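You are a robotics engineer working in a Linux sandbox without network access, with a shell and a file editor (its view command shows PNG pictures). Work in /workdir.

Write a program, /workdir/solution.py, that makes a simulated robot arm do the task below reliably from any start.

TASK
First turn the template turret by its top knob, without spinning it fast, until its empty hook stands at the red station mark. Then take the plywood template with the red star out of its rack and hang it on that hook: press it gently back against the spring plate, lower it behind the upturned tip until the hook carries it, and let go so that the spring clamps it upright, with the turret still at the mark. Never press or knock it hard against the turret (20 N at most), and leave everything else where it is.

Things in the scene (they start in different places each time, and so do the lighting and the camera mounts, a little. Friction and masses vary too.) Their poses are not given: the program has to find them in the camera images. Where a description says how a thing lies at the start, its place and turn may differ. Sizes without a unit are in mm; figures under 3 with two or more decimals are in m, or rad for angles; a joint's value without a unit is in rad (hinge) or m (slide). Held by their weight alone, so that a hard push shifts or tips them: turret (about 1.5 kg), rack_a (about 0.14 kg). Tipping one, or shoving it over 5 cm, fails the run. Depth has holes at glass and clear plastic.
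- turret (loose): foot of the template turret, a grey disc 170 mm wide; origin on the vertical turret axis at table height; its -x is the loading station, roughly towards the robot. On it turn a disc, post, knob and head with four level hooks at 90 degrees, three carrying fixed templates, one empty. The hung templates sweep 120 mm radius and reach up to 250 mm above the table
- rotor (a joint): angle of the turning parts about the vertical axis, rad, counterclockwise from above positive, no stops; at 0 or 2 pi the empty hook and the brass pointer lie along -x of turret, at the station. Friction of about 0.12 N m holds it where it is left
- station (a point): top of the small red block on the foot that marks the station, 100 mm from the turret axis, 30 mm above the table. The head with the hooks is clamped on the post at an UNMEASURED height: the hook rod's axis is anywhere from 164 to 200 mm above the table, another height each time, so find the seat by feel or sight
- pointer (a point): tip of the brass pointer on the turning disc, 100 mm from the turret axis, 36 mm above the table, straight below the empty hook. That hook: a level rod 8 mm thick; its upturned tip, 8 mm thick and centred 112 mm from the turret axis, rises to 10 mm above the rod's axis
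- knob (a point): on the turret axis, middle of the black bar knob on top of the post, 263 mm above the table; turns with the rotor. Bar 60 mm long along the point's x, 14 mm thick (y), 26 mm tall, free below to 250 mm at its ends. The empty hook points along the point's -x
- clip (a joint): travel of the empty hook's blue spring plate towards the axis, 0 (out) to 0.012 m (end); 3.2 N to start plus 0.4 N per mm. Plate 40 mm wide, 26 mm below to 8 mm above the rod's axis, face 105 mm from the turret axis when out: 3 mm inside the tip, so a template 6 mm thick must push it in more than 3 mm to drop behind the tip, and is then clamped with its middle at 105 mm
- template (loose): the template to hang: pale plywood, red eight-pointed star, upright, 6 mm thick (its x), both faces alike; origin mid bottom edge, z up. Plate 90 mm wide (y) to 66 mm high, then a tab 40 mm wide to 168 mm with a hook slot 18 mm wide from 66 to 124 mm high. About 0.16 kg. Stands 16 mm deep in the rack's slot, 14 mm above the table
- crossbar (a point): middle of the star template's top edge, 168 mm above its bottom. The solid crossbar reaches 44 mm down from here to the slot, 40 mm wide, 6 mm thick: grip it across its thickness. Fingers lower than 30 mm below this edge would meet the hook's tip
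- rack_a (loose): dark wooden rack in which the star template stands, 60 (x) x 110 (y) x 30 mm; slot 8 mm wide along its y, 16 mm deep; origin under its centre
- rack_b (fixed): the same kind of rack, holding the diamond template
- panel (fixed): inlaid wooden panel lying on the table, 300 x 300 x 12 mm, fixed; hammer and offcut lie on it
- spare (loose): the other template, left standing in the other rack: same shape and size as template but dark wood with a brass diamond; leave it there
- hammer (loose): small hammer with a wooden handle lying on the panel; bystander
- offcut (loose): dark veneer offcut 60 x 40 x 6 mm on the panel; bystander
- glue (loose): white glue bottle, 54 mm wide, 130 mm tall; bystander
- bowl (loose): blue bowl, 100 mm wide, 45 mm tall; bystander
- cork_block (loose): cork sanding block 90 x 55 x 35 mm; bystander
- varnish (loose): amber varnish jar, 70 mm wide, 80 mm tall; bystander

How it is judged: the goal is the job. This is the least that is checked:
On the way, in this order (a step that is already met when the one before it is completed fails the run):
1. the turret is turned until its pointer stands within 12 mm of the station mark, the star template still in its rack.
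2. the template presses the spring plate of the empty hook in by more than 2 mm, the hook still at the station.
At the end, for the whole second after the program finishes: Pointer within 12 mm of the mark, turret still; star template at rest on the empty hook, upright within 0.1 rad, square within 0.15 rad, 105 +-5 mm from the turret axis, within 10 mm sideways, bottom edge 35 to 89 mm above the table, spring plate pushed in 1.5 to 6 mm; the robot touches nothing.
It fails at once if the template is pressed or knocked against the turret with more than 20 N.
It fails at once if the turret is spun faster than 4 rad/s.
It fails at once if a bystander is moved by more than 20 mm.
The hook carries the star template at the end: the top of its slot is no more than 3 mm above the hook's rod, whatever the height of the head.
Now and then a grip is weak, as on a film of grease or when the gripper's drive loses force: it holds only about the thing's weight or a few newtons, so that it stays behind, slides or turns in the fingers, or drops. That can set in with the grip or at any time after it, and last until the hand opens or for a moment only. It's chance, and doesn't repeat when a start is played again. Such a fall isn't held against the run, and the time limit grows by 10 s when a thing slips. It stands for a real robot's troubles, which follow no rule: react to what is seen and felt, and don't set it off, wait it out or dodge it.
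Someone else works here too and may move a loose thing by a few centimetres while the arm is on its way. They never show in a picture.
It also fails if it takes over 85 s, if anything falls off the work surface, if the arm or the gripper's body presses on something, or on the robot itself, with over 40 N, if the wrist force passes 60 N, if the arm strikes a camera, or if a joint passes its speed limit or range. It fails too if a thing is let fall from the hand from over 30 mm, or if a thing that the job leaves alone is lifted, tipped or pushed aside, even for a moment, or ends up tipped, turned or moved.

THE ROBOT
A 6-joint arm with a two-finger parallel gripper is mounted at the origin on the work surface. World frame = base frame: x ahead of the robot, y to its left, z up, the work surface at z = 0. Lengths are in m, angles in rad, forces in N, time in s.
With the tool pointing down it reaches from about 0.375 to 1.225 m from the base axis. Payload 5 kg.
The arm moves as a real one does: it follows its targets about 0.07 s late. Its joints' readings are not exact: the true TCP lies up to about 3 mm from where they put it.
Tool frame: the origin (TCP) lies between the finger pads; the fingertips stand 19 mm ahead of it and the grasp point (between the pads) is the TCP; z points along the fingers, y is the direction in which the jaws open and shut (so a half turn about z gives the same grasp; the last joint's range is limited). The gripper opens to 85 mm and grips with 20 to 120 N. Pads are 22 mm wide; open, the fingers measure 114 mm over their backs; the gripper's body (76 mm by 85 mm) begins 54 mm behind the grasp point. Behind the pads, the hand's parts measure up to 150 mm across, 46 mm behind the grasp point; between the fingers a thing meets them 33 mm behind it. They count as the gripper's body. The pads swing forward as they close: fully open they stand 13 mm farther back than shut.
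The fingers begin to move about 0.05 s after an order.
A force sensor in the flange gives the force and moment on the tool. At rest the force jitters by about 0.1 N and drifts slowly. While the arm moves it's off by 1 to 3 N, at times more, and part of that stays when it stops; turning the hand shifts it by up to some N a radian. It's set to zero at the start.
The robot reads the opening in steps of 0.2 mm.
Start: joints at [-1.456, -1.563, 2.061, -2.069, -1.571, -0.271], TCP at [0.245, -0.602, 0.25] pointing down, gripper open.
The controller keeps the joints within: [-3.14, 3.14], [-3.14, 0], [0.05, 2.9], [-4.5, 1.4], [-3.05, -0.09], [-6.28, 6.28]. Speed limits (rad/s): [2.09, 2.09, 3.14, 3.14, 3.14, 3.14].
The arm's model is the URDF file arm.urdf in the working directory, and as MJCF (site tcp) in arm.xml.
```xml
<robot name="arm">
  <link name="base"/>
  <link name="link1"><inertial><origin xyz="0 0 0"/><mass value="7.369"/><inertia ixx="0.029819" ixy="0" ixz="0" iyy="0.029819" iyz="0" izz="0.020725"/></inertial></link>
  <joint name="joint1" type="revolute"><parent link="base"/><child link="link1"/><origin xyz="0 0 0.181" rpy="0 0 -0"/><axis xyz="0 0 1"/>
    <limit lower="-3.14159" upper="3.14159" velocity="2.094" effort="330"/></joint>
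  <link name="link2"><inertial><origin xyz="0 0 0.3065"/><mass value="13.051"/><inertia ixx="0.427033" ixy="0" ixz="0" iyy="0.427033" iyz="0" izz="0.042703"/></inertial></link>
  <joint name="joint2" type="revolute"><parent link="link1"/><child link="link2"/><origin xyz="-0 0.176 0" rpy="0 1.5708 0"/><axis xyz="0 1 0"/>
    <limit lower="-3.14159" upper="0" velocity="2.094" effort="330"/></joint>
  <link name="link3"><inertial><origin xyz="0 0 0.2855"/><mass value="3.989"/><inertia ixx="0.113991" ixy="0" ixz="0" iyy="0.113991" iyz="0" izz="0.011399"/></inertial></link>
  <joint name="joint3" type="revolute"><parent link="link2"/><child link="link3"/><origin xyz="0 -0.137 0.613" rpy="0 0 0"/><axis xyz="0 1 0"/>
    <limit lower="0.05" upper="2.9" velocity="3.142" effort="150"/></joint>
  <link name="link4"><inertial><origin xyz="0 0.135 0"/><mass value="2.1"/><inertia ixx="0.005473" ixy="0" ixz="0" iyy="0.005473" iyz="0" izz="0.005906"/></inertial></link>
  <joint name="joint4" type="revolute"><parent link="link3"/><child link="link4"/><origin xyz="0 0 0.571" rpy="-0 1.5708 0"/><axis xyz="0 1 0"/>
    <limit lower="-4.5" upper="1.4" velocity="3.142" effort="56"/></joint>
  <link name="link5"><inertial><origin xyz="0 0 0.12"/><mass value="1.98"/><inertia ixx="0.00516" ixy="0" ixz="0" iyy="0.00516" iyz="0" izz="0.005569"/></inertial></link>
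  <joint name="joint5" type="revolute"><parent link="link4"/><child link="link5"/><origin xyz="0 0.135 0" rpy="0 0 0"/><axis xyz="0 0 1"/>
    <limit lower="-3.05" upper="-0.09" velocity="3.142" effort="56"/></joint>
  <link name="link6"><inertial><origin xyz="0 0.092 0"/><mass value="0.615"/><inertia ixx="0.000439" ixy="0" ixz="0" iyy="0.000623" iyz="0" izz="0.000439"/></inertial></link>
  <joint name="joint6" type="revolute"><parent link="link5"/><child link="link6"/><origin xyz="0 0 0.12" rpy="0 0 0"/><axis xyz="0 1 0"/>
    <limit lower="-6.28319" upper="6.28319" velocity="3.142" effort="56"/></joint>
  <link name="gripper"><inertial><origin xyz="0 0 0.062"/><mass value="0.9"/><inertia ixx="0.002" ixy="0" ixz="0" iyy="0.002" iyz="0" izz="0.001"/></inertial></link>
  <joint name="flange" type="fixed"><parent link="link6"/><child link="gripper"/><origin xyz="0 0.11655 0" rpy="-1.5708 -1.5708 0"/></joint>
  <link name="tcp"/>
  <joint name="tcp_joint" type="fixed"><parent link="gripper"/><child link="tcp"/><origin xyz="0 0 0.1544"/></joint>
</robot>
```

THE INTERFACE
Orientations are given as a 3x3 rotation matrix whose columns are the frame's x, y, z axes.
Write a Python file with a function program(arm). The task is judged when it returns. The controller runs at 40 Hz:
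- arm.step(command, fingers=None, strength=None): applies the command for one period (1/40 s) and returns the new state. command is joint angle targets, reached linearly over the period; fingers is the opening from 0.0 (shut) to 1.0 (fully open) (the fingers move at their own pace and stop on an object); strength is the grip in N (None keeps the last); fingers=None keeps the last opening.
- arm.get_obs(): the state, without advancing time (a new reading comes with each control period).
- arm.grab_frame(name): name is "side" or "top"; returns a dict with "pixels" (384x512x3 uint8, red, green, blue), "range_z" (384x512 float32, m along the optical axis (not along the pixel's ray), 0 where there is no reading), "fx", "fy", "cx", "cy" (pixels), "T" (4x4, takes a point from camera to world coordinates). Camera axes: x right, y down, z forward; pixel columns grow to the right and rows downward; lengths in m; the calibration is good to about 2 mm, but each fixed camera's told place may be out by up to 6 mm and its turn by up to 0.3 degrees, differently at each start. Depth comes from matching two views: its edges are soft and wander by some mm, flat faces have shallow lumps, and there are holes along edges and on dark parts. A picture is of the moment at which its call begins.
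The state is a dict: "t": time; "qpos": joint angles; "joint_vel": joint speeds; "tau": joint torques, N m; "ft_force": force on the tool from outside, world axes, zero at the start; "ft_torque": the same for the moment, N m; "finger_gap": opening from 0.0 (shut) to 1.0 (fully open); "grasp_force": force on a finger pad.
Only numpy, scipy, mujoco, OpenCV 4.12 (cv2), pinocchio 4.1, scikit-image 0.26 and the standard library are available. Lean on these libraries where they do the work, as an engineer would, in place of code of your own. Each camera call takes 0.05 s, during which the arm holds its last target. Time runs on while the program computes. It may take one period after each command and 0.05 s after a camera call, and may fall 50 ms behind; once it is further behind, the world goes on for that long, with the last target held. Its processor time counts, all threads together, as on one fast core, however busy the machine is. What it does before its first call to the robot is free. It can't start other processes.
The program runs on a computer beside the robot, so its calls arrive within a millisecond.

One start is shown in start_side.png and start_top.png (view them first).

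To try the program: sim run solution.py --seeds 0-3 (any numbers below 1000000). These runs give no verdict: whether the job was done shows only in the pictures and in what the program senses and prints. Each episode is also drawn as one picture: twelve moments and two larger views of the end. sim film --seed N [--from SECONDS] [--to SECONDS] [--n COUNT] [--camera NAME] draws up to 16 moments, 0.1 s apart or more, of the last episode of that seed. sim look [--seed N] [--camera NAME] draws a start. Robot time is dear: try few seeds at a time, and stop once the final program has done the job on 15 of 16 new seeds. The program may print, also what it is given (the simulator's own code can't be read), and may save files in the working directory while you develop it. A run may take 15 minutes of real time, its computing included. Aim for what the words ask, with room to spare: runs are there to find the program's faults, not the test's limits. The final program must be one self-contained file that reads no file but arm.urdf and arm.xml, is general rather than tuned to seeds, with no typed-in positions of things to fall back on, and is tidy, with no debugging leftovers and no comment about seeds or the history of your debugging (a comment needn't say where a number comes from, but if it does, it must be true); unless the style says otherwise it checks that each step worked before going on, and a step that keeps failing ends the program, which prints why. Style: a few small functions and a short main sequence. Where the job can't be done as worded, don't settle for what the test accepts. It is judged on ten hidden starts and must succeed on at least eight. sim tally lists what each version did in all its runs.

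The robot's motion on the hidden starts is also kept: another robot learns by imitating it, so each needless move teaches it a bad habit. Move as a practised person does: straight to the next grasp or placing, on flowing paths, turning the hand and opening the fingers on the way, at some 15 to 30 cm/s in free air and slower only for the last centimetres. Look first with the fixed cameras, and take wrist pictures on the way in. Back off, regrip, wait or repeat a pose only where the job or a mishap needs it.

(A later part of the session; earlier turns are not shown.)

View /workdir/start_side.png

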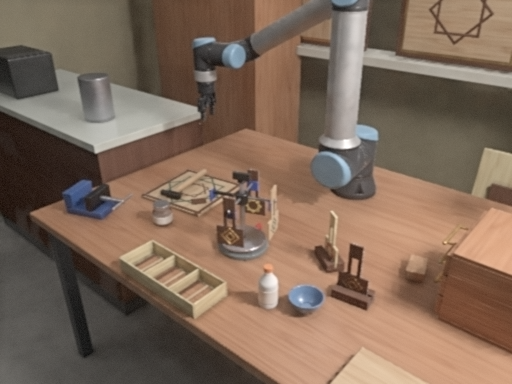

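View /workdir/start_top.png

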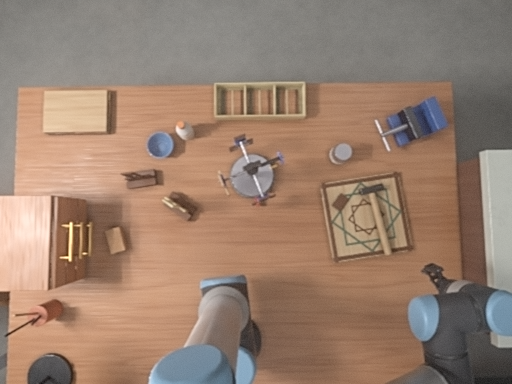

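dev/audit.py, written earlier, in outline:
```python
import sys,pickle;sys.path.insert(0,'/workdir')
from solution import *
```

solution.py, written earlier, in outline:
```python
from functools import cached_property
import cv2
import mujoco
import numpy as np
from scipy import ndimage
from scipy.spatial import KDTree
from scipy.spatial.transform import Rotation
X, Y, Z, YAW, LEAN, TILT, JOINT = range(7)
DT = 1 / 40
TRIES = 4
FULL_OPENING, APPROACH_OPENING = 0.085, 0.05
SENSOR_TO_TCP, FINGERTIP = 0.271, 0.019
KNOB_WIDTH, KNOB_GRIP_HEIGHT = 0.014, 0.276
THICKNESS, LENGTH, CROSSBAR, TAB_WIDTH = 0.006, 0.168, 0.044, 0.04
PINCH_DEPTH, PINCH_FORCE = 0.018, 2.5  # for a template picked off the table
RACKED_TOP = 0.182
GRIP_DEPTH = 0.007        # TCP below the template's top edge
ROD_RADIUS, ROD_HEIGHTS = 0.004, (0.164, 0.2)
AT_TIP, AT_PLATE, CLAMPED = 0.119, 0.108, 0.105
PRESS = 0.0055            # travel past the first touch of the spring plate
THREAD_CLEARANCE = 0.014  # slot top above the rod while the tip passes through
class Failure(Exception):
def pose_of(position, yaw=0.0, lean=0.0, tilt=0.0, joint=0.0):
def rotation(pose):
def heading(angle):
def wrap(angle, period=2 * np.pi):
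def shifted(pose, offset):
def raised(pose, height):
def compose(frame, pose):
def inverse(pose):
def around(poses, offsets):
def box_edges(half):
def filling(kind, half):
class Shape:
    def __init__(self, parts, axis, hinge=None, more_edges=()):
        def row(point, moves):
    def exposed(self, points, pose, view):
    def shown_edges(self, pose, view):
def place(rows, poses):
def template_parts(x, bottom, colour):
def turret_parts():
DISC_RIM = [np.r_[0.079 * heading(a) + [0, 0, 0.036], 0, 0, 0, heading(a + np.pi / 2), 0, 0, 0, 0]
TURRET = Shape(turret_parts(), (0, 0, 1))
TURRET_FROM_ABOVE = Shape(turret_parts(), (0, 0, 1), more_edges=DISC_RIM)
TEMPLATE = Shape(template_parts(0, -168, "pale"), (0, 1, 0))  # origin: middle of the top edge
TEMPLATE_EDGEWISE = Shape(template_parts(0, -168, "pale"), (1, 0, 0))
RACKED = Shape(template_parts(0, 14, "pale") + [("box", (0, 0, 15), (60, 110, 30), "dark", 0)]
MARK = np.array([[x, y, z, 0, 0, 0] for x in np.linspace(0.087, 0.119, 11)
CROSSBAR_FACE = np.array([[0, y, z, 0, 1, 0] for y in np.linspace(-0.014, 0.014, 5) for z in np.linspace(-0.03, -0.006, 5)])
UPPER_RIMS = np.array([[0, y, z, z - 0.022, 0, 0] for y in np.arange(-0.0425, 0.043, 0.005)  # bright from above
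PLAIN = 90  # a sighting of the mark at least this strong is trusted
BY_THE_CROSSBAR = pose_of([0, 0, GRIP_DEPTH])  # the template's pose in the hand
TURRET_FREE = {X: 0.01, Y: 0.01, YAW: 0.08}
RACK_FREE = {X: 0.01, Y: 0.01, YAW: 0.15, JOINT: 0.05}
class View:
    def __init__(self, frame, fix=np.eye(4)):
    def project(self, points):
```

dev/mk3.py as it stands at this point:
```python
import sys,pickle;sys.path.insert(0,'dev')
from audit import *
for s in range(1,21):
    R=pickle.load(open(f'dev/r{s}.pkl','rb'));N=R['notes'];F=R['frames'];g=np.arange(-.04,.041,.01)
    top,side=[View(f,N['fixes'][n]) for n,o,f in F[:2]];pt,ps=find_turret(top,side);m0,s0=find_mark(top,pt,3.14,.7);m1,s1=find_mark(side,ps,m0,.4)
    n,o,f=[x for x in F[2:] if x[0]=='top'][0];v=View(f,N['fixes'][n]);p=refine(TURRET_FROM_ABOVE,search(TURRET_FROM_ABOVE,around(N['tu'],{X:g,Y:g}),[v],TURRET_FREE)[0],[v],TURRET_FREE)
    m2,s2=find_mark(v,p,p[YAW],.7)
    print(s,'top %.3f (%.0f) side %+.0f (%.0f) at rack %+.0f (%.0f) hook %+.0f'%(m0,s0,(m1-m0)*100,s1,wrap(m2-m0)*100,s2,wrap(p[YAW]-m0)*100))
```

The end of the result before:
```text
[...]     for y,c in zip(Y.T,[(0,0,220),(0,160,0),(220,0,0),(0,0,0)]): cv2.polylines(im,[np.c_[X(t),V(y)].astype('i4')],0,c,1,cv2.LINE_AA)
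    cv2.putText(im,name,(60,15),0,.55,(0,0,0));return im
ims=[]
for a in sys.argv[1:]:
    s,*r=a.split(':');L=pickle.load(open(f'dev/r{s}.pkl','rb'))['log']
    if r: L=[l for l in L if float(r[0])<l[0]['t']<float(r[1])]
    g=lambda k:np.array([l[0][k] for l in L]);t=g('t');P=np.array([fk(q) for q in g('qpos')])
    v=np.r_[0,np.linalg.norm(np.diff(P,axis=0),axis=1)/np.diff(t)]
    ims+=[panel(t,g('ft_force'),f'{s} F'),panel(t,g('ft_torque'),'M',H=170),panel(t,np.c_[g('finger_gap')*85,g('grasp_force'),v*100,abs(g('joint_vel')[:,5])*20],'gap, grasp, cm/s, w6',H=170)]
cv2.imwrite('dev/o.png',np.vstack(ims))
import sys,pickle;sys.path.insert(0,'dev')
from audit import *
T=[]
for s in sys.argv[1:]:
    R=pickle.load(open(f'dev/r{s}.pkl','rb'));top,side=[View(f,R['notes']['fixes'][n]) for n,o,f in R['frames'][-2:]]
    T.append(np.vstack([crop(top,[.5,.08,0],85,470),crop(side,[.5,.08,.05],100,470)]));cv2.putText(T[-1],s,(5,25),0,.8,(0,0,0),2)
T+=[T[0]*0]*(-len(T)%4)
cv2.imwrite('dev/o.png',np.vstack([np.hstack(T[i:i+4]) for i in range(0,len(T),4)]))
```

```bash
cd /workdir && grep -n "^seed\|peaks" dev/allout.txt | grep -v drawn | cut -c1-330; sim tally --help; sim --help
```

```text
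1:seed 0: ran (22.01 s, 0.13 s of it while the program computed)
2:  peaks (forces smoothed over 0.04 s; joint_speed as a share of its limit): {'wrist_N': 9.29, 'joint_speed': 0.47}
20:seed 1: ran (20.15 s, 0.15 s of it while the program computed)
21:  peaks (forces smoothed over 0.04 s; joint_speed as a share of its limit): {'wrist_N': 9.15, 'joint_speed': 0.48}
39:seed 2: ran (22.45 s, 0.15 s of it while the program computed)
40:  peaks (forces smoothed over 0.04 s; joint_speed as a share of its limit): {'wrist_N': 7.56, 'joint_speed': 0.51}
58:seed 3: ran (21.82 s, 0.17 s of it while the program computed)
59:  peaks (forces smoothed over 0.04 s; joint_speed as a share of its limit): {'wrist_N': 15.0, 'joint_speed': 0.48}; upsets: ['turret was moved 25 mm at 3.2 s']
82:seed 0: ran (19.57 s, 0.19 s of it while the program computed)
83:  peaks (forces smoothed over 0.04 s; joint_speed as a share of its limit): {'wrist_N': 9.13, 'joint_speed': 0.47}
99:seed 1: ran (28.25 s, 0.2 s of it while the program computed)
100:  peaks (forces smoothed over 0.04 s; joint_speed as a share of its limit): {'wrist_N': 5.36, 'joint_speed': 0.48}
118:seed 2: ran (20.92 s, 0.15 s of it while the program computed)
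119:  peaks (forces smoothed over 0.04 s; joint_speed as a share of its limit): {'wrist_N': 8.15, 'joint_speed': 0.51}
135:seed 3: ran (28.87 s, 0.15 s of it while the program computed)
136:  peaks (forces smoothed over 0.04 s; joint_speed as a share of its limit): {'wrist_N': 9.99, 'joint_speed': 0.47}; upsets: ['turret was moved 25 mm at 3.2 s']
163:seed 1: ran (19.79 s, 0.17 s of it while the program computed)
164:  peaks (forces smoothed over 0.04 s; joint_speed as a share of its limit): {'wrist_N': 6.99, 'joint_speed': 0.48}
184:seed 2: ran (20.73 s, 0.21 s of it while the program computed)
185:  peaks (forces smoothed over 0.04 s; joint_speed as a share of its limit): {'wrist_N': 9.23, 'joint_speed': 0.51}
204:seed 3: ran (21.41 s, 0.21 s of it while the program computed)
205:  peaks (forces smoothed over 0.04 s; joint_speed as a share of its limit): {'wrist_N': 8.74, 'joint_speed': 0.47}; upsets: ['turret was moved 25 mm at 3.2 s']
226:seed 4: ran (20.42 s, 0.22 s of it while the program computed)
227:  peaks (forces smoothed over 0.04 s; joint_speed as a share of its limit): {'wrist_N': 9.05, 'joint_speed': 0.64}
246:seed 5: ran (19.42 s, 0.15 s of it while the program computed)
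247:  peaks (forces smoothed over 0.04 s; joint_speed as a share of its limit): {'wrist_N': 8.16, 'joint_speed': 0.47}
267:seed 6: ran (25.35 s, 0.15 s of it while the program computed)
268:  peaks (forces smoothed over 0.04 s; joint_speed as a share of its limit): {'wrist_N': 8.21, 'joint_speed': 0.48}
296:seed 7: ran (21.57 s, 0.15 s of it while the program computed)
297:  peaks (forces smoothed over 0.04 s; joint_speed as a share of its limit): {'wrist_N': 8.98, 'joint_speed': 0.47}
317:seed 8: ran (19.81 s, 0.16 s of it while the program computed)
318:  peaks (forces smoothed over 0.04 s; joint_speed as a share of its limit): {'wrist_N': 9.01, 'joint_speed': 0.47}
348:seed 9: ran (20.78 s, 0.18 s of it while the program computed)
349:  peaks (forces smoothed over 0.04 s; joint_speed as a share of its limit): {'wrist_N': 8.95, 'joint_speed': 0.48}
368:seed 10: ran (20.62 s, 0.17 s of it while the program computed)
369:  peaks (forces smoothed over 0.04 s; joint_speed as a share of its limit): {'wrist_N': 8.76, 'joint_speed': 0.49}
387:seed 11: ran (19.87 s, 0.14 s of it while the program computed)
388:  peaks (forces smoothed over 0.04 s; joint_speed as a share of its limit): {'wrist_N': 9.17, 'joint_speed': 0.47}
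406:seed 12: ran (20.81 s, 0.16 s of it while the program computed)
407:  peaks (forces smoothed over 0.04 s; joint_speed as a share of its limit): {'wrist_N': 10.46, 'joint_speed': 0.47}
424:seed 13: ran (37.24 s, 0.19 s of it while the program computed)
425:  peaks (forces smoothed over 0.04 s; joint_speed as a share of its limit): {'wrist_N': 9.9, 'joint_speed': 0.49}; upsets: ['turret was moved 32 mm at 3.5 s']
456:seed 14: ran (38.23 s, 0.25 s of it while the program computed)
457:  peaks (forces smoothed over 0.04 s; joint_speed as a share of its limit): {'wrist_N': 10.58, 'joint_speed': 0.48}
491:seed 15: ran (21.97 s, 0.19 s of it while the program computed)
492:  peaks (forces smoothed over 0.04 s; joint_speed as a share of its limit): {'wrist_N': 10.52, 'joint_speed': 0.48}
510:seed 16: ran (23.61 s, 0.16 s of it while the program computed)
511:  peaks (forces smoothed over 0.04 s; joint_speed as a share of its limit): {'wrist_N': 8.83, 'joint_speed': 0.48}; upsets: ['turret was moved 20 mm at 3.4 s']
530:seed 17: ran (21.04 s, 0.14 s of it while the program computed)
531:  peaks (forces smoothed over 0.04 s; joint_speed as a share of its limit): {'wrist_N': 9.72, 'joint_speed': 0.47}
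549:seed 18: ran (19.75 s, 0.17 s of it while the program computed)
550:  peaks (forces smoothed over 0.04 s; joint_speed as a share of its limit): {'wrist_N': 9.21, 'joint_speed': 0.48}
567:seed 19: ran (21.27 s, 0.22 s of it while the program computed)
568:  peaks (forces smoothed over 0.04 s; joint_speed as a share of its limit): {'wrist_N': 9.29, 'joint_speed': 0.61}
586:seed 20: ran (21.88 s, 0.16 s of it while the program computed)
587:  peaks (forces smoothed over 0.04 s; joint_speed as a share of its limit): {'wrist_N': 9.5, 'joint_speed': 0.48}; upsets: ['turret was moved 26 mm at 3.8 s']
621:seed 21: ran (18.7 s, 0.25 s of it while the program computed)
622:  peaks (forces smoothed over 0.04 s; joint_speed as a share of its limit): {'wrist_N': 6.33, 'joint_speed': 0.47}
640:seed 22: ran (25.17 s, 0.24 s of it while the program computed)
641:  peaks (forces smoothed over 0.04 s; joint_speed as a share of its limit): {'wrist_N': 9.63, 'joint_speed': 0.46}
671:seed 23: ran (29.57 s, 0.28 s of it while the program computed)
672:  peaks (forces smoothed over 0.04 s; joint_speed as a share of its limit): {'wrist_N': 6.72, 'joint_speed': 0.47}; upsets: ['turret was moved 27 mm at 3.5 s']
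695:seed 24: ran (20.43 s, 0.23 s of it while the program computed)
696:  peaks (forces smoothed over 0.04 s; joint_speed as a share of its limit): {'wrist_N': 6.56, 'joint_speed': 0.47}; upsets: ['turret was moved 35 mm at 3.4 s']
716:seed 25: ran (17.51 s, 0.18 s of it while the program computed)
717:  peaks (forces smoothed over 0.04 s; joint_speed as a share of its limit): {'wrist_N': 6.07, 'joint_speed': 0.61}
734:seed 26: ran (24.89 s, 0.17 s of it while the program computed)
735:  peaks (forces smoothed over 0.04 s; joint_speed as a share of its limit): {'wrist_N': 9.03, 'joint_speed': 0.52}
757:seed 27: stopped at 3.73 s: the force at the wrist passed 60 N (3.73 s, 0.18 s of it while the program computed)
758:  peaks (forces smoothed over 0.04 s; joint_speed as a share of its limit): {'wrist_N': 64.07, 'joint_speed': 0.24}; upsets: ['turret was moved 32 mm at 3.6 s']
763:seed 28: ran (17.23 s, 0.13 s of it while the program computed)
764:  peaks (forces smoothed over 0.04 s; joint_speed as a share of its limit): {'wrist_N': 6.93, 'joint_speed': 0.66}
791:seed 25: ran (39.43 s, 0.17 s of it while the program computed)
792:  peaks (forces smoothed over 0.04 s; joint_speed as a share of its limit): {'wrist_N': 20.91, 'joint_speed': 0.61}
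815:seed 28: ran (38.53 s, 0.12 s of it while the program computed)
816:  peaks (forces smoothed over 0.04 s; joint_speed as a share of its limit): {'wrist_N': 48.06, 'joint_speed': 0.65}
839:seed 27: ran (22.29 s, 0.17 s of it while the program computed)
840:  peaks (forces smoothed over 0.04 s; joint_speed as a share of its limit): {'wrist_N': 6.62, 'joint_speed': 0.51}; upsets: ['turret was moved 32 mm at 3.5 s']
867:seed 23: ran (23.67 s, 0.15 s of it while the program computed)
868:  peaks (forces smoothed over 0.04 s; joint_speed as a share of its limit): {'wrist_N': 6.71, 'joint_speed': 0.47}; upsets: ['turret was moved 27 mm at 3.3 s']
886:seed 26: ran (81.45 s, 0.2 s of it while the program computed)
887:  peaks (forces smoothed over 0.04 s; joint_speed as a share of its limit): {'wrist_N': 27.28, 'joint_speed': 0.79}
920:seed 28: ran (39.06 s, 0.13 s of it while the program computed)
921:  peaks (forces smoothed over 0.04 s; joint_speed as a share of its limit): {'wrist_N': 16.59, 'joint_speed': 0.65}
945:seed 29: ran (20.33 s, 0.16 s of it while the program computed)
946:  peaks (forces smoothed over 0.04 s; joint_speed as a share of its limit): {'wrist_N': 5.59, 'joint_speed': 0.48}
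usage: sim tally [-h] [program]

positional arguments:
  program

options:
  -h, --help  show this help message and exit
usage: sim [-h] {run,look,film,tally} ...

positional arguments:
  {run,look,film,tally}

options:
  -h, --help            show this help message and exit
```

```bash
cd /workdir && cat > dev/moved.py <<'E'
import sys,pickle;sys.path.insert(0,'dev')
from audit import *
T=[]
for s in sys.argv[1:]:
    R=pickle.load(open(f'dev/r{s}.pkl','rb'));F=R['frames']
    top0,side0=[View(f,levelling(f)) for n,o,f in F[:2]]
    top1,side1=[View(f,levelling(F[i][2])) for i,(n,o,f) in enumerate(F[-2:])]
    tu,_=find_turret(top0,side0);rt,rs=find_rack(top0,side0,tu)
    B=Shape([("box", (0, 0, 15), (60, 110, 30), "dark", 0),("box",(0,0,15),(6,6,6),"dark",1)],(0,0,1));fr={X:.006,Y:.006,YAW:.08}
    rt[JOINT]=0
    a=refine(B,search(B,rt[None],[top0],fr)[0],[top0],fr);b=refine(B,search(B,rt[None],[top1],fr)[0],[top1],fr)
    print(s,'rack shift',(b-a)[[0,1,3]]*1000)
    d=np.clip(128+2*(top1.pixels.astype(int)-top0.pixels),0,255).astype('u1')[...,::-1].copy()
    u,v=top0.project(np.array([.6,.1,0]))[0].astype(int)
    d=cv2.resize(d[max(v-120,0):max(v-120,0)+240,u-120:u+120],(480,480));cv2.putText(d,s,(5,25),0,.8,(0,0,0),2);T.append(d)
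T+=[T[0]*0]*(-len(T)%4)
cv2.imwrite('dev/o.png',np.vstack([np.hstack(T[i:i+4]) for i in range(0,len(T),4)]))
E
python dev/moved.py 9 10 11 12 13 14 15 16 17 18 19 20; sed -n 424,490p dev/allout.txt | cut -c1-200
```

View /workdir/dev/o.png

```text
9 rack shift [-0.4 -1.2  1.6]
10 rack shift [  0.8   0.5 -16.8]
11 rack shift [   3.1    6.4 -145.2]
12 rack shift [ 7.7  4.  56.8]
13 rack shift [ 0.   1.5 -2.6]
14 rack shift [ 0.3 -0.8 -8.8]
15 rack shift [  5.2   5.9 -46.6]
16 rack shift [  2.8   0.6 -33.7]
17 rack shift [-12.5   8.9  90.5]
18 rack shift [ 1.1  2.2 10.7]
19 rack shift [-0.  -1.4 -5.9]
20 rack shift [ -4.4   0.  116.1]
seed 13: ran (37.24 s, 0.19 s of it while the program computed)
  peaks (forces smoothed over 0.04 s; joint_speed as a share of its limit): {'wrist_N': 9.9, 'joint_speed': 0.49}; upsets: ['turret was moved 32 mm at 3.5 s']
  printed:
    tag 1799222949.5423
     0.00 mark 3.053 (near 2.893) 103
    turret [ 681.9 -174.6 4347.4  200.6] bias [ 2.2 -1.9  3.6  0. ] turn -1.29 rack [438.1 127.8 216.6  -5.5] bias [-0.3 -3.3 15.9 -5. ]
     3.62 sight turret [-17.7 -26.9  -3.2   0. ]
     5.99 grip True gap 13.1 F 32
     6.74 mark 3.033 (near 3.053) 317
     7.59 axis-est [ 0.9 -1. ] hand-axis [ 0.5 -0. ]
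    10.79 mark 3.014 (near 3.054) 178
    10.79 at_mark True -4.0 mm
    11.84 grip True gap 4.7 F 59
    12.27 route [array([450.4,  48.9, 231.1]), array([464. , -28.6, 239.3]), array([ 491.1, -183.5,  255.6])]
    14.04 template_near [-0.7  0.6 25.5]
    15.37 thread True radius 107.5
    17.22 seat True dz -2.0 [-6.8  2.   6.4]
    18.12 template_near [   1.2   -1.5 -108.6]
    19.67 grip True gap 4.7 F 59
    21.29 sight turret [ -0.1   0.9 -20.3   0. ]
    21.29 template_near [ 3.7 -8.9 82.5]
    22.64 thread True radius 107.6
    25.12 seat False dz -6.3 [-5.7 -0.6  4. ]
    26.02 template_near [   2.5    2.6 -163.7]
    27.72 grip True gap 4.7 F 60
    29.62 sight turret [ -1.4   1.7 -55.6   0. ]
    29.62 template_near [  2.6   0.7 170.9]
    31.02 thread True radius 106.1
    32.79 seat True dz -1.4 [-6.5  3.2  8.2]
    33.69 template_near [  3.   -1.8 -75.9]
    33.69 END
    audit top-robot [ 0.6  1.9 28.3]
seed 14: ran (38.23 s, 0.25 s of it while the program computed)
  peaks (forces smoothed over 0.04 s; joint_speed as a share of its limit): {'wrist_N': 10.58, 'joint_speed': 0.48}
  printed:
    tag 1799222950.6035
     0.00 mark 3.345 (near 2.905) 293
    turret [ 597.9 -146.6  736.1  179.9] bias [ 0.9 -6.7  6.8  0. ] turn 2.62 rack [ 657.1  283.2 -365.8  -11.6] bias [ 4.5 -4.6 11.8 20.7]
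     4.36 grip True gap 13.1 F 32
     6.78 axis-est [ 0.1 -2.9] hand-axis [-1.7 -0.4]
     6.83 sight turret [ 1.6 -0.1 19.2  0. ]
    10.13 mark 3.250 (near 3.350) 97
    10.13 at_mark False -10.0 mm
    14.31 grip True gap 13.1 F 30
    15.06 axis-est [ 0.2 -0. ] hand-axis [-0.2 -0. ]
    18.41 mark 3.273 (near 3.253) 35
    18.41 at_mark True 0.0 mm
    19.33 grip True gap 4.7 F 59
    19.76 route [array([558.3, 108.2, 226. ]), array([460.2, -64.1, 228.9]), array([ 424.1, -168.8,  234.9])]
    22.28 sight turret [ 0.7  1.3 22.7  0. ]
    22.28 template_near [ -2.7  -3.4 -13.5]
    23.61 thread True radius 107.5
    25.13 seat True dz 0.4 [-6.3  0.3  7.1]
    26.03 sight turret [ 0.7  0.4 28.4  0. ]
    26.03 template_near [ -4.9  -0.6 146.1]
    27.63 grip True gap 4.9 F 60
    29.46 sight turret [-33.1   9.6  21.4   0. ]
    29.46 template_near [  6.2  -8.3 -23.8]
    30.18 sight turret [-30.1  -4.3   8.9   0. ]
    30.18 template_near [  4.2 -11.5 -50.3]
    30.91 template_near [-5.3  2.3 84.6]
    32.13 thread True radius 109.8
    33.88 seat True dz -1.1 [-6.1 -0.7  7. ]
    34.78 template_near [-2.9  0.3  2.6]
    34.78 END
    audit top-robot [ -2.5   4.8 -22.7]
    force drops [(27.8, 29.7, 5.4), (27.8, 19.0, 5.6), (27.8, 17.0, 5.6), (29.1, 16.1, 5.8)]
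```

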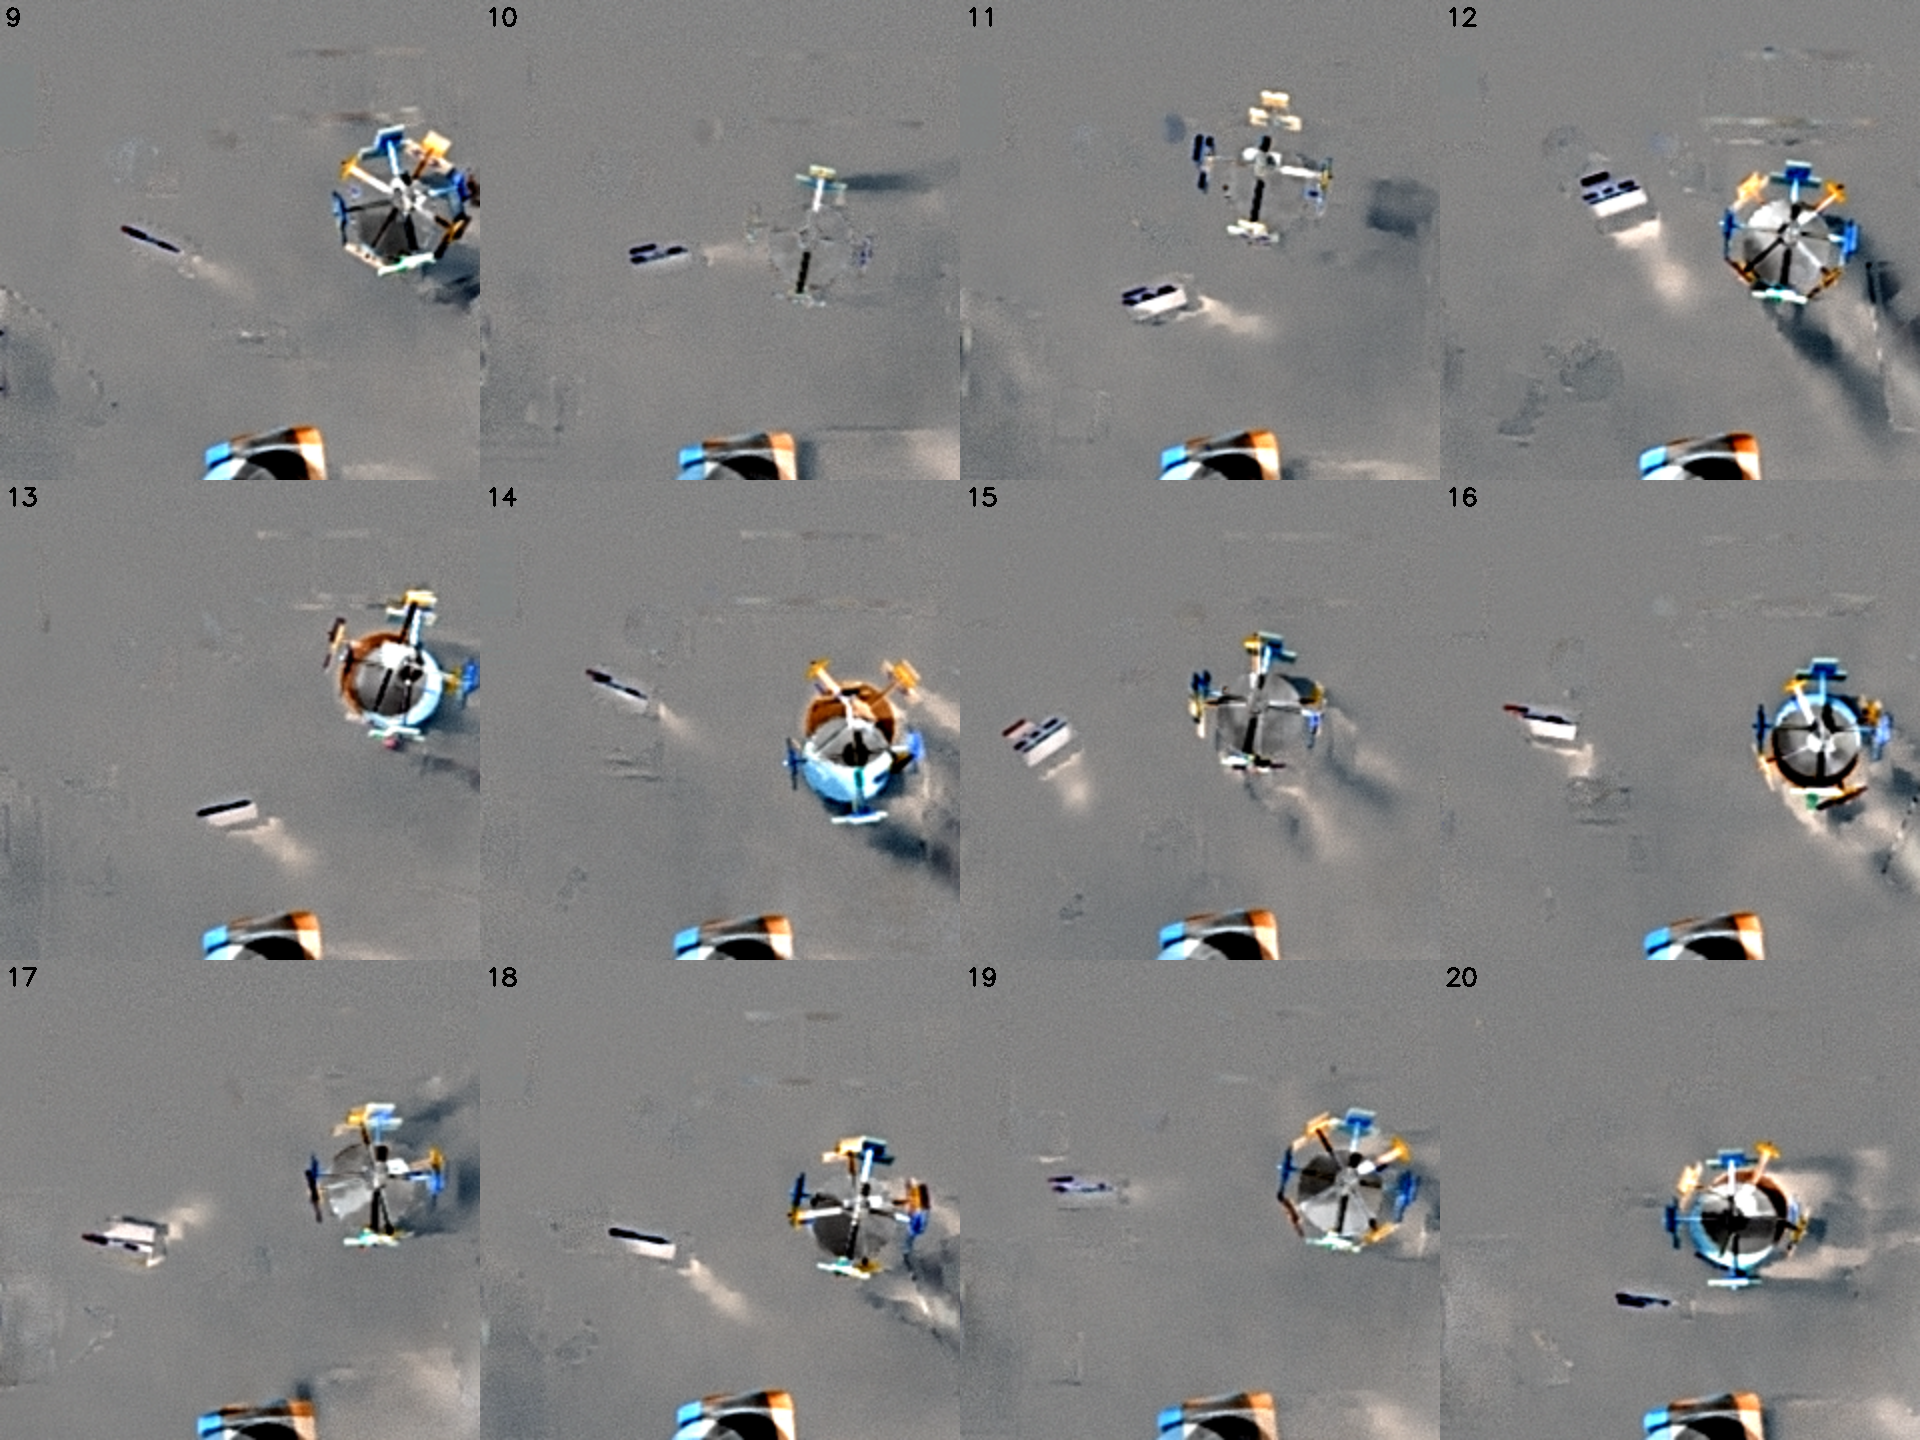

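```bash
cd /workdir && cat > dev/moved.py <<'E'
import sys,pickle;sys.path.insert(0,'dev')
from audit import *
T=[]
for s in sys.argv[1:]:
    R=pickle.load(open(f'dev/r{s}.pkl','rb'));F=R['frames']
    top0,side0=[View(f,levelling(f)) for n,o,f in F[:2]]
    top1,side1=[View(f,levelling(F[i][2])) for i,(n,o,f) in enumerate(F[-2:])]
    tu,_=find_turret(top0,side0);rt,rs=find_rack(top0,side0,tu)
    a,b=[crop(v,rs[:3]+[0,0,.02],30,240) for v in (side0,side1)]
    d=np.clip(128+3*(b.astype(int)-a),0,255).astype('u1');cv2.putText(d,s,(5,25),0,.8,(0,0,0),2);T.append(np.vstack([a,b,d]))
T+=[T[0]*0]*(-len(T)%6)
cv2.imwrite('dev/o.png',np.vstack([np.hstack(T[i:i+6]) for i in range(0,len(T),6)]))
E
python dev/moved.py 9 10 11 12 13 14 15 16 17 18 19 20
```

View /workdir/dev/o.png

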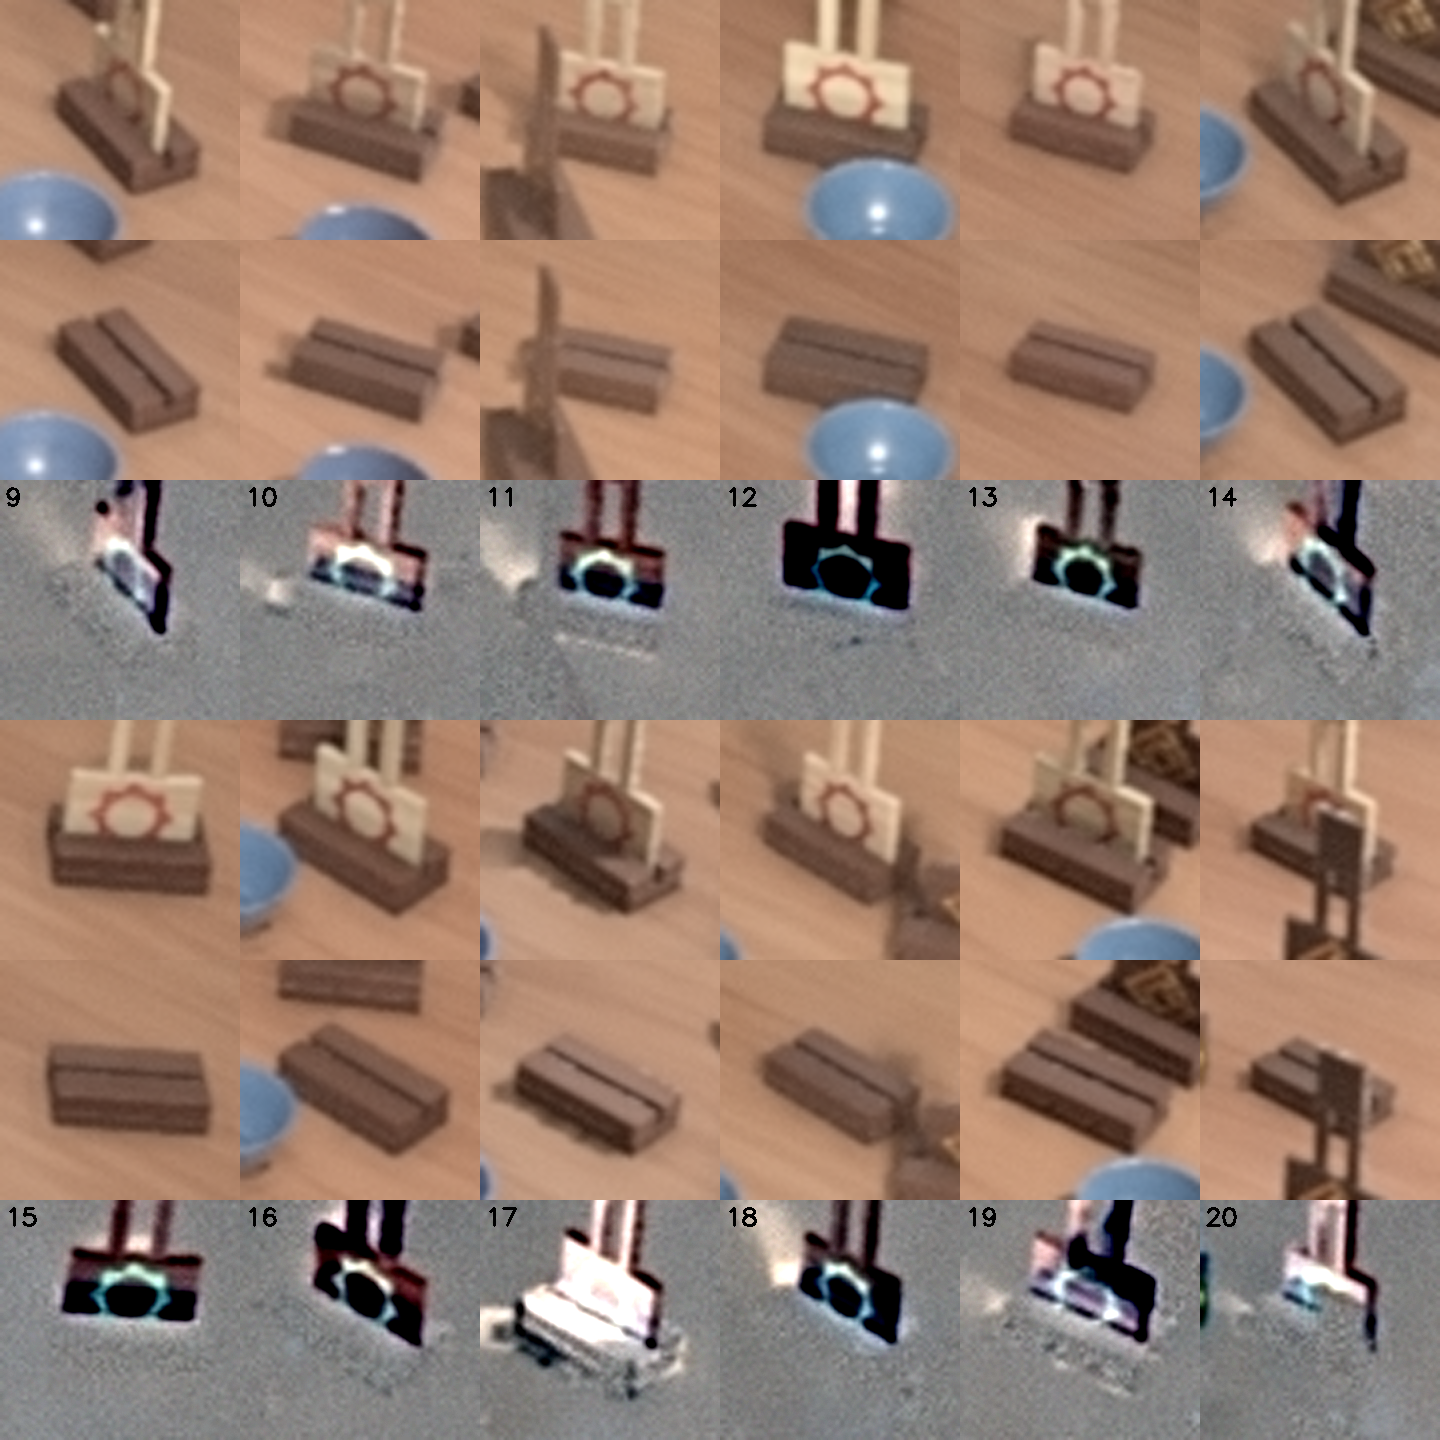

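```bash
cd /workdir && sed -n 530,548p dev/allout.txt | cut -c1-200; python dev/plot.py 17:9:14 19:9:14; sim film --seed 17 --from 10.5 --to 13 --n 16 --camera side
```

View /workdir/dev/o.png

```text
seed 17: ran (21.04 s, 0.14 s of it while the program computed)
  peaks (forces smoothed over 0.04 s; joint_speed as a share of its limit): {'wrist_N': 9.72, 'joint_speed': 0.47}
  printed:
    tag 1799222988.5517
     0.00 mark 3.106 (near 2.926) 212
    turret [ 630.5 -138.4 4974.5  181.9] bias [8.9 2.7 7.3 0. ] turn -1.86 rack [ 527.2  321.7 -120.4  -69.3] bias [  -4.    -6.1 -134.4   59.9]
     4.49 grip True gap 13.1 F 31
     6.42 axis-est [ 2.6 -1.9] hand-axis [ 2.5 -0.1]
     6.47 sight turret [ 2.8  0.3 -9.8  0. ]
     9.92 mark 3.079 (near 3.119) 121
     9.92 at_mark True -4.0 mm
    10.97 grip True gap 4.7 F 58
    11.39 route [array([530. , 186. , 226.6]), array([532.7,  52.2, 230. ]), array([ 458.2, -135.5,  236.9])]
    13.72 template_near [ 3.8  4.8 -9.8]
    15.07 thread True radius 107.4
    16.52 seat True dz 0.8 [-6.3  1.5  6. ]
    17.42 template_near [-0.7 -0.2 -2.8]
    17.42 END
    audit top-robot [-3.2  1.8 -0. ]
picture: /workdir/pics/part_1_17.png
```

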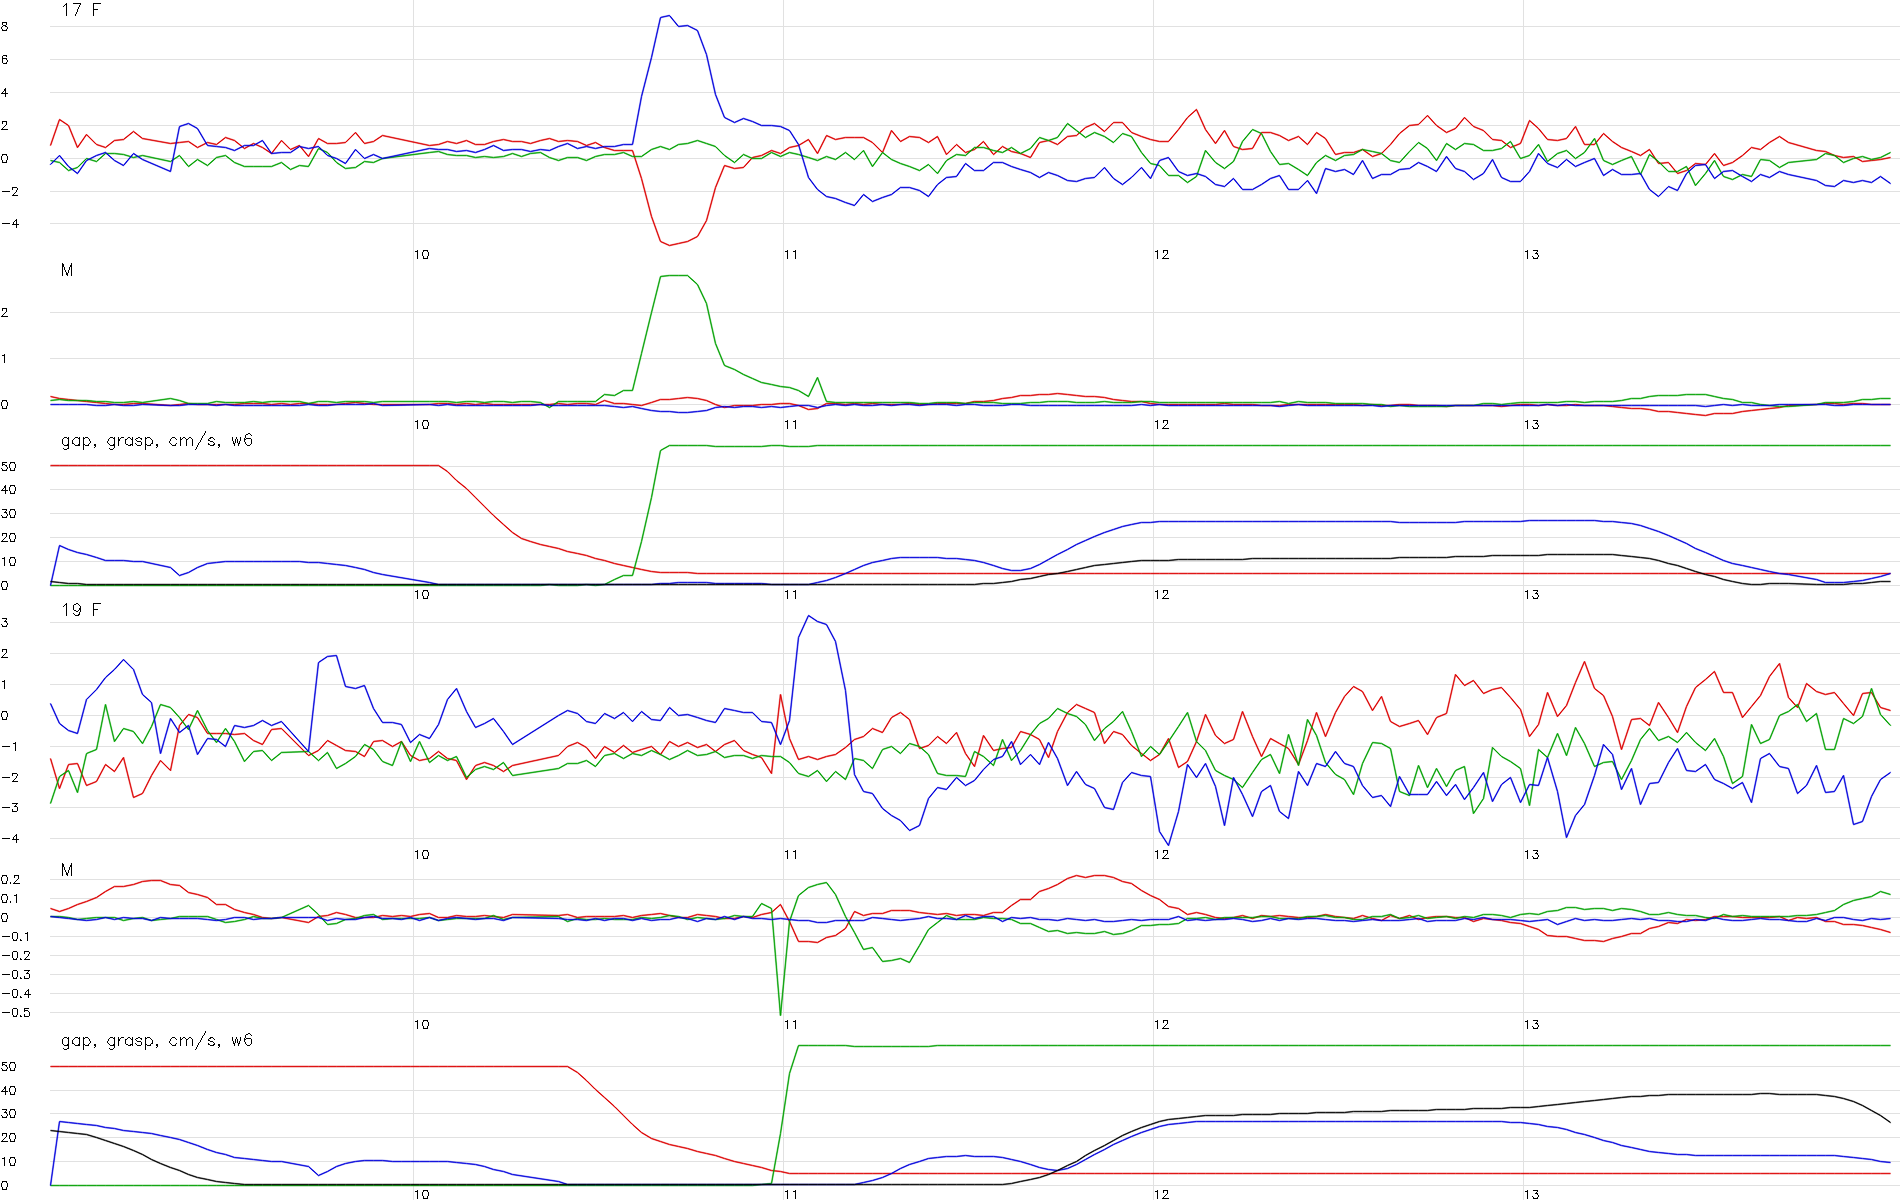

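```bash
cd /workdir && cat > dev/rk.py <<'E'
import sys,pickle;sys.path.insert(0,'/workdir')
from solution import *
np.set_printoptions(precision=1,suppress=True,linewidth=200)
m=mujoco.MjModel.from_xml_path('arm.xml');d=mujoco.MjData(m)
def fk(q): d.qpos[:]=q;mujoco.mj_kinematics(m,d);return d.site_xpos[0].copy()
class A:
    def __init__(s,F): s.F={n:f for n,o,f in F[:2]}
    def grab_frame(s,n): return s.F[n]
for s in sys.argv[1:]:
    R=pickle.load(open(f'dev/r{s}.pkl','rb'));sc=Scene(A(R['frames']));L=R['log']
    k=[i for i,l in enumerate(L) if l[0]['grasp_force']>50 and l[0]['finger_gap']<.1]
    if not k: continue
    k=k[0];F=np.array([l[0]['ft_torque'] for l in L[k-8:k+20]])-L[k-12][0]['ft_torque']
    n=heading(sc.rack.pose[YAW])
    print(s,'rack',sc.rack.pose[[0,1,3,6]]*1000,'bias',sc.rack.bias[[0,1,3,6]]*1000,'peak M %.2f'%np.linalg.norm(F,axis=1).max(),'yield %.1f'%((fk(L[k+12][0]['qpos'])-fk(L[k-12][0]['qpos']))@n*1000))
E
python dev/rk.py $(seq 1 29)
```

```text
1 rack [487.  118.7 -48.5  13. ] bias [  4.9   0.8 -18.7  16.1] peak M 0.76 yield -0.4
2 rack [378.1 214.6 -85.5  -6.7] bias [-0.4 -2.1  1.3 -6.5] peak M 0.79 yield -0.5
3 rack [ 554.   225.4 -602.8   -1.1] bias [-1.   3.1 -6.4 -1.2] peak M 1.07 yield -0.7
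4 rack [ 507.7  128.8 -111.9   -7.9] bias [ 3.6 -3.9  7.9 -3.9] peak M 1.04 yield -0.7
5 rack [492.2  86.7 245.6   4. ] bias [-4.  -7.5 19.1 -5.2] peak M 0.88 yield -0.6
6 rack [ 511.   418.6 -416.1   -7.8] bias [ 1.2  3.3  6.3 14.1] peak M 0.83 yield -0.5
7 rack [ 499.3  305.4 -183.4  -17.7] bias [ 2.4 -2.1  1.1 -1.1] peak M 1.85 yield -1.4
8 rack [612.8 209.4 -88.3   5.3] bias [ 2.1  1.4 -5.3 -3.1] peak M 0.47 yield -0.4
9 rack [ 601.9  262.7 -396.6    2.4] bias [ -7.3 -10.7  -1.3   0.6] peak M 1.21 yield -1.4
10 rack [565.2 212.9 263.1  19.4] bias [-0.7  2.6  5.5 -7.6] peak M 0.19 yield -0.4
11 rack [497.2 184.1 300.9   7.9] bias [ 7.9 -2.  -4.  -9.7] peak M 0.51 yield -0.3
12 rack [684.1 224.2 314.8   1.4] bias [  5.4   0.4 -13.1 -16.7] peak M 0.14 yield -0.4
13 rack [438.1 127.9 224.   -7.6] bias [-0.2 -3.4  8.5 -2.9] peak M 1.56 yield -2.0
14 rack [ 656.4  282.7 -360.4   -4. ] bias [ 5.2 -4.2  6.3 13.1] peak M 0.85 yield -1.1
15 rack [562.1 392.4 631.7   5.7] bias [ -1.2   3.8 -12.2  -6.8] peak M 0.14 yield -0.3
16 rack [ 612.2  353.6 -189.2   10.9] bias [ 2.3 -6.7  5.4 -6.2] peak M 1.34 yield -1.7
17 rack [ 520.2  317.6 -242.6   -9. ] bias [  3.   -2.  -12.2  -0.4] peak M 2.88 yield -2.4
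18 rack [ 523.9  239.7 -155.5   -3.8] bias [  1.4   4.6 -13.6  -1.7] peak M 1.22 yield -1.3
19 rack [617.3 307.6  71.5  10.3] bias [ 3.2 -3.6 -4.9 -4.8] peak M 0.51 yield -0.3
20 rack [ 422.9  162.3 -137.    -9. ] bias [ 3.5 -2.1  6.4  4.9] peak M 0.29 yield -0.6
21 rack [545.9 382.8 248.1   9.3] bias [-2.9 -3.8 12.4 -6.5] peak M 1.04 yield -1.3
22 rack [ 522.1  229.5 -328.8   -8.2] bias [-2.2 -2.4  4.6  5.4] peak M 1.96 yield -2.2
23 rack [519.  425.3 -10.6  -2.2] bias [ 2.3 -1.9 -0.   2.4] peak M 1.79 yield -2.1
24 rack [539.  383.2  25.2   5.2] bias [ 1.9 -8.5 12.1 -6.1] peak M 0.64 yield -0.8
25 rack [582.3 403.7 313.8   3.7] bias [ 0.7  5.  -6.2 -8.1] peak M 0.30 yield -0.3
26 rack [ 452.6  244.8 -384.5  -18.1] bias [-0.6 -4.9  3.2  9.4] peak M 2.56 yield -2.9
27 rack [476.2 294.6   6.4 -12.9] bias [-4.5 -1.8  4.4 -9.6] peak M 1.36 yield -1.7
28 rack [447.7 306.5  -9.1   1.2] bias [  1.9  -1.2 -17.9  -1.4] peak M 0.29 yield -0.5
29 rack [ 595.2  237.6 -611.3  -13.1] bias [-4.4 -1.   0.1 -3.8] peak M 1.16 yield -1.5
```

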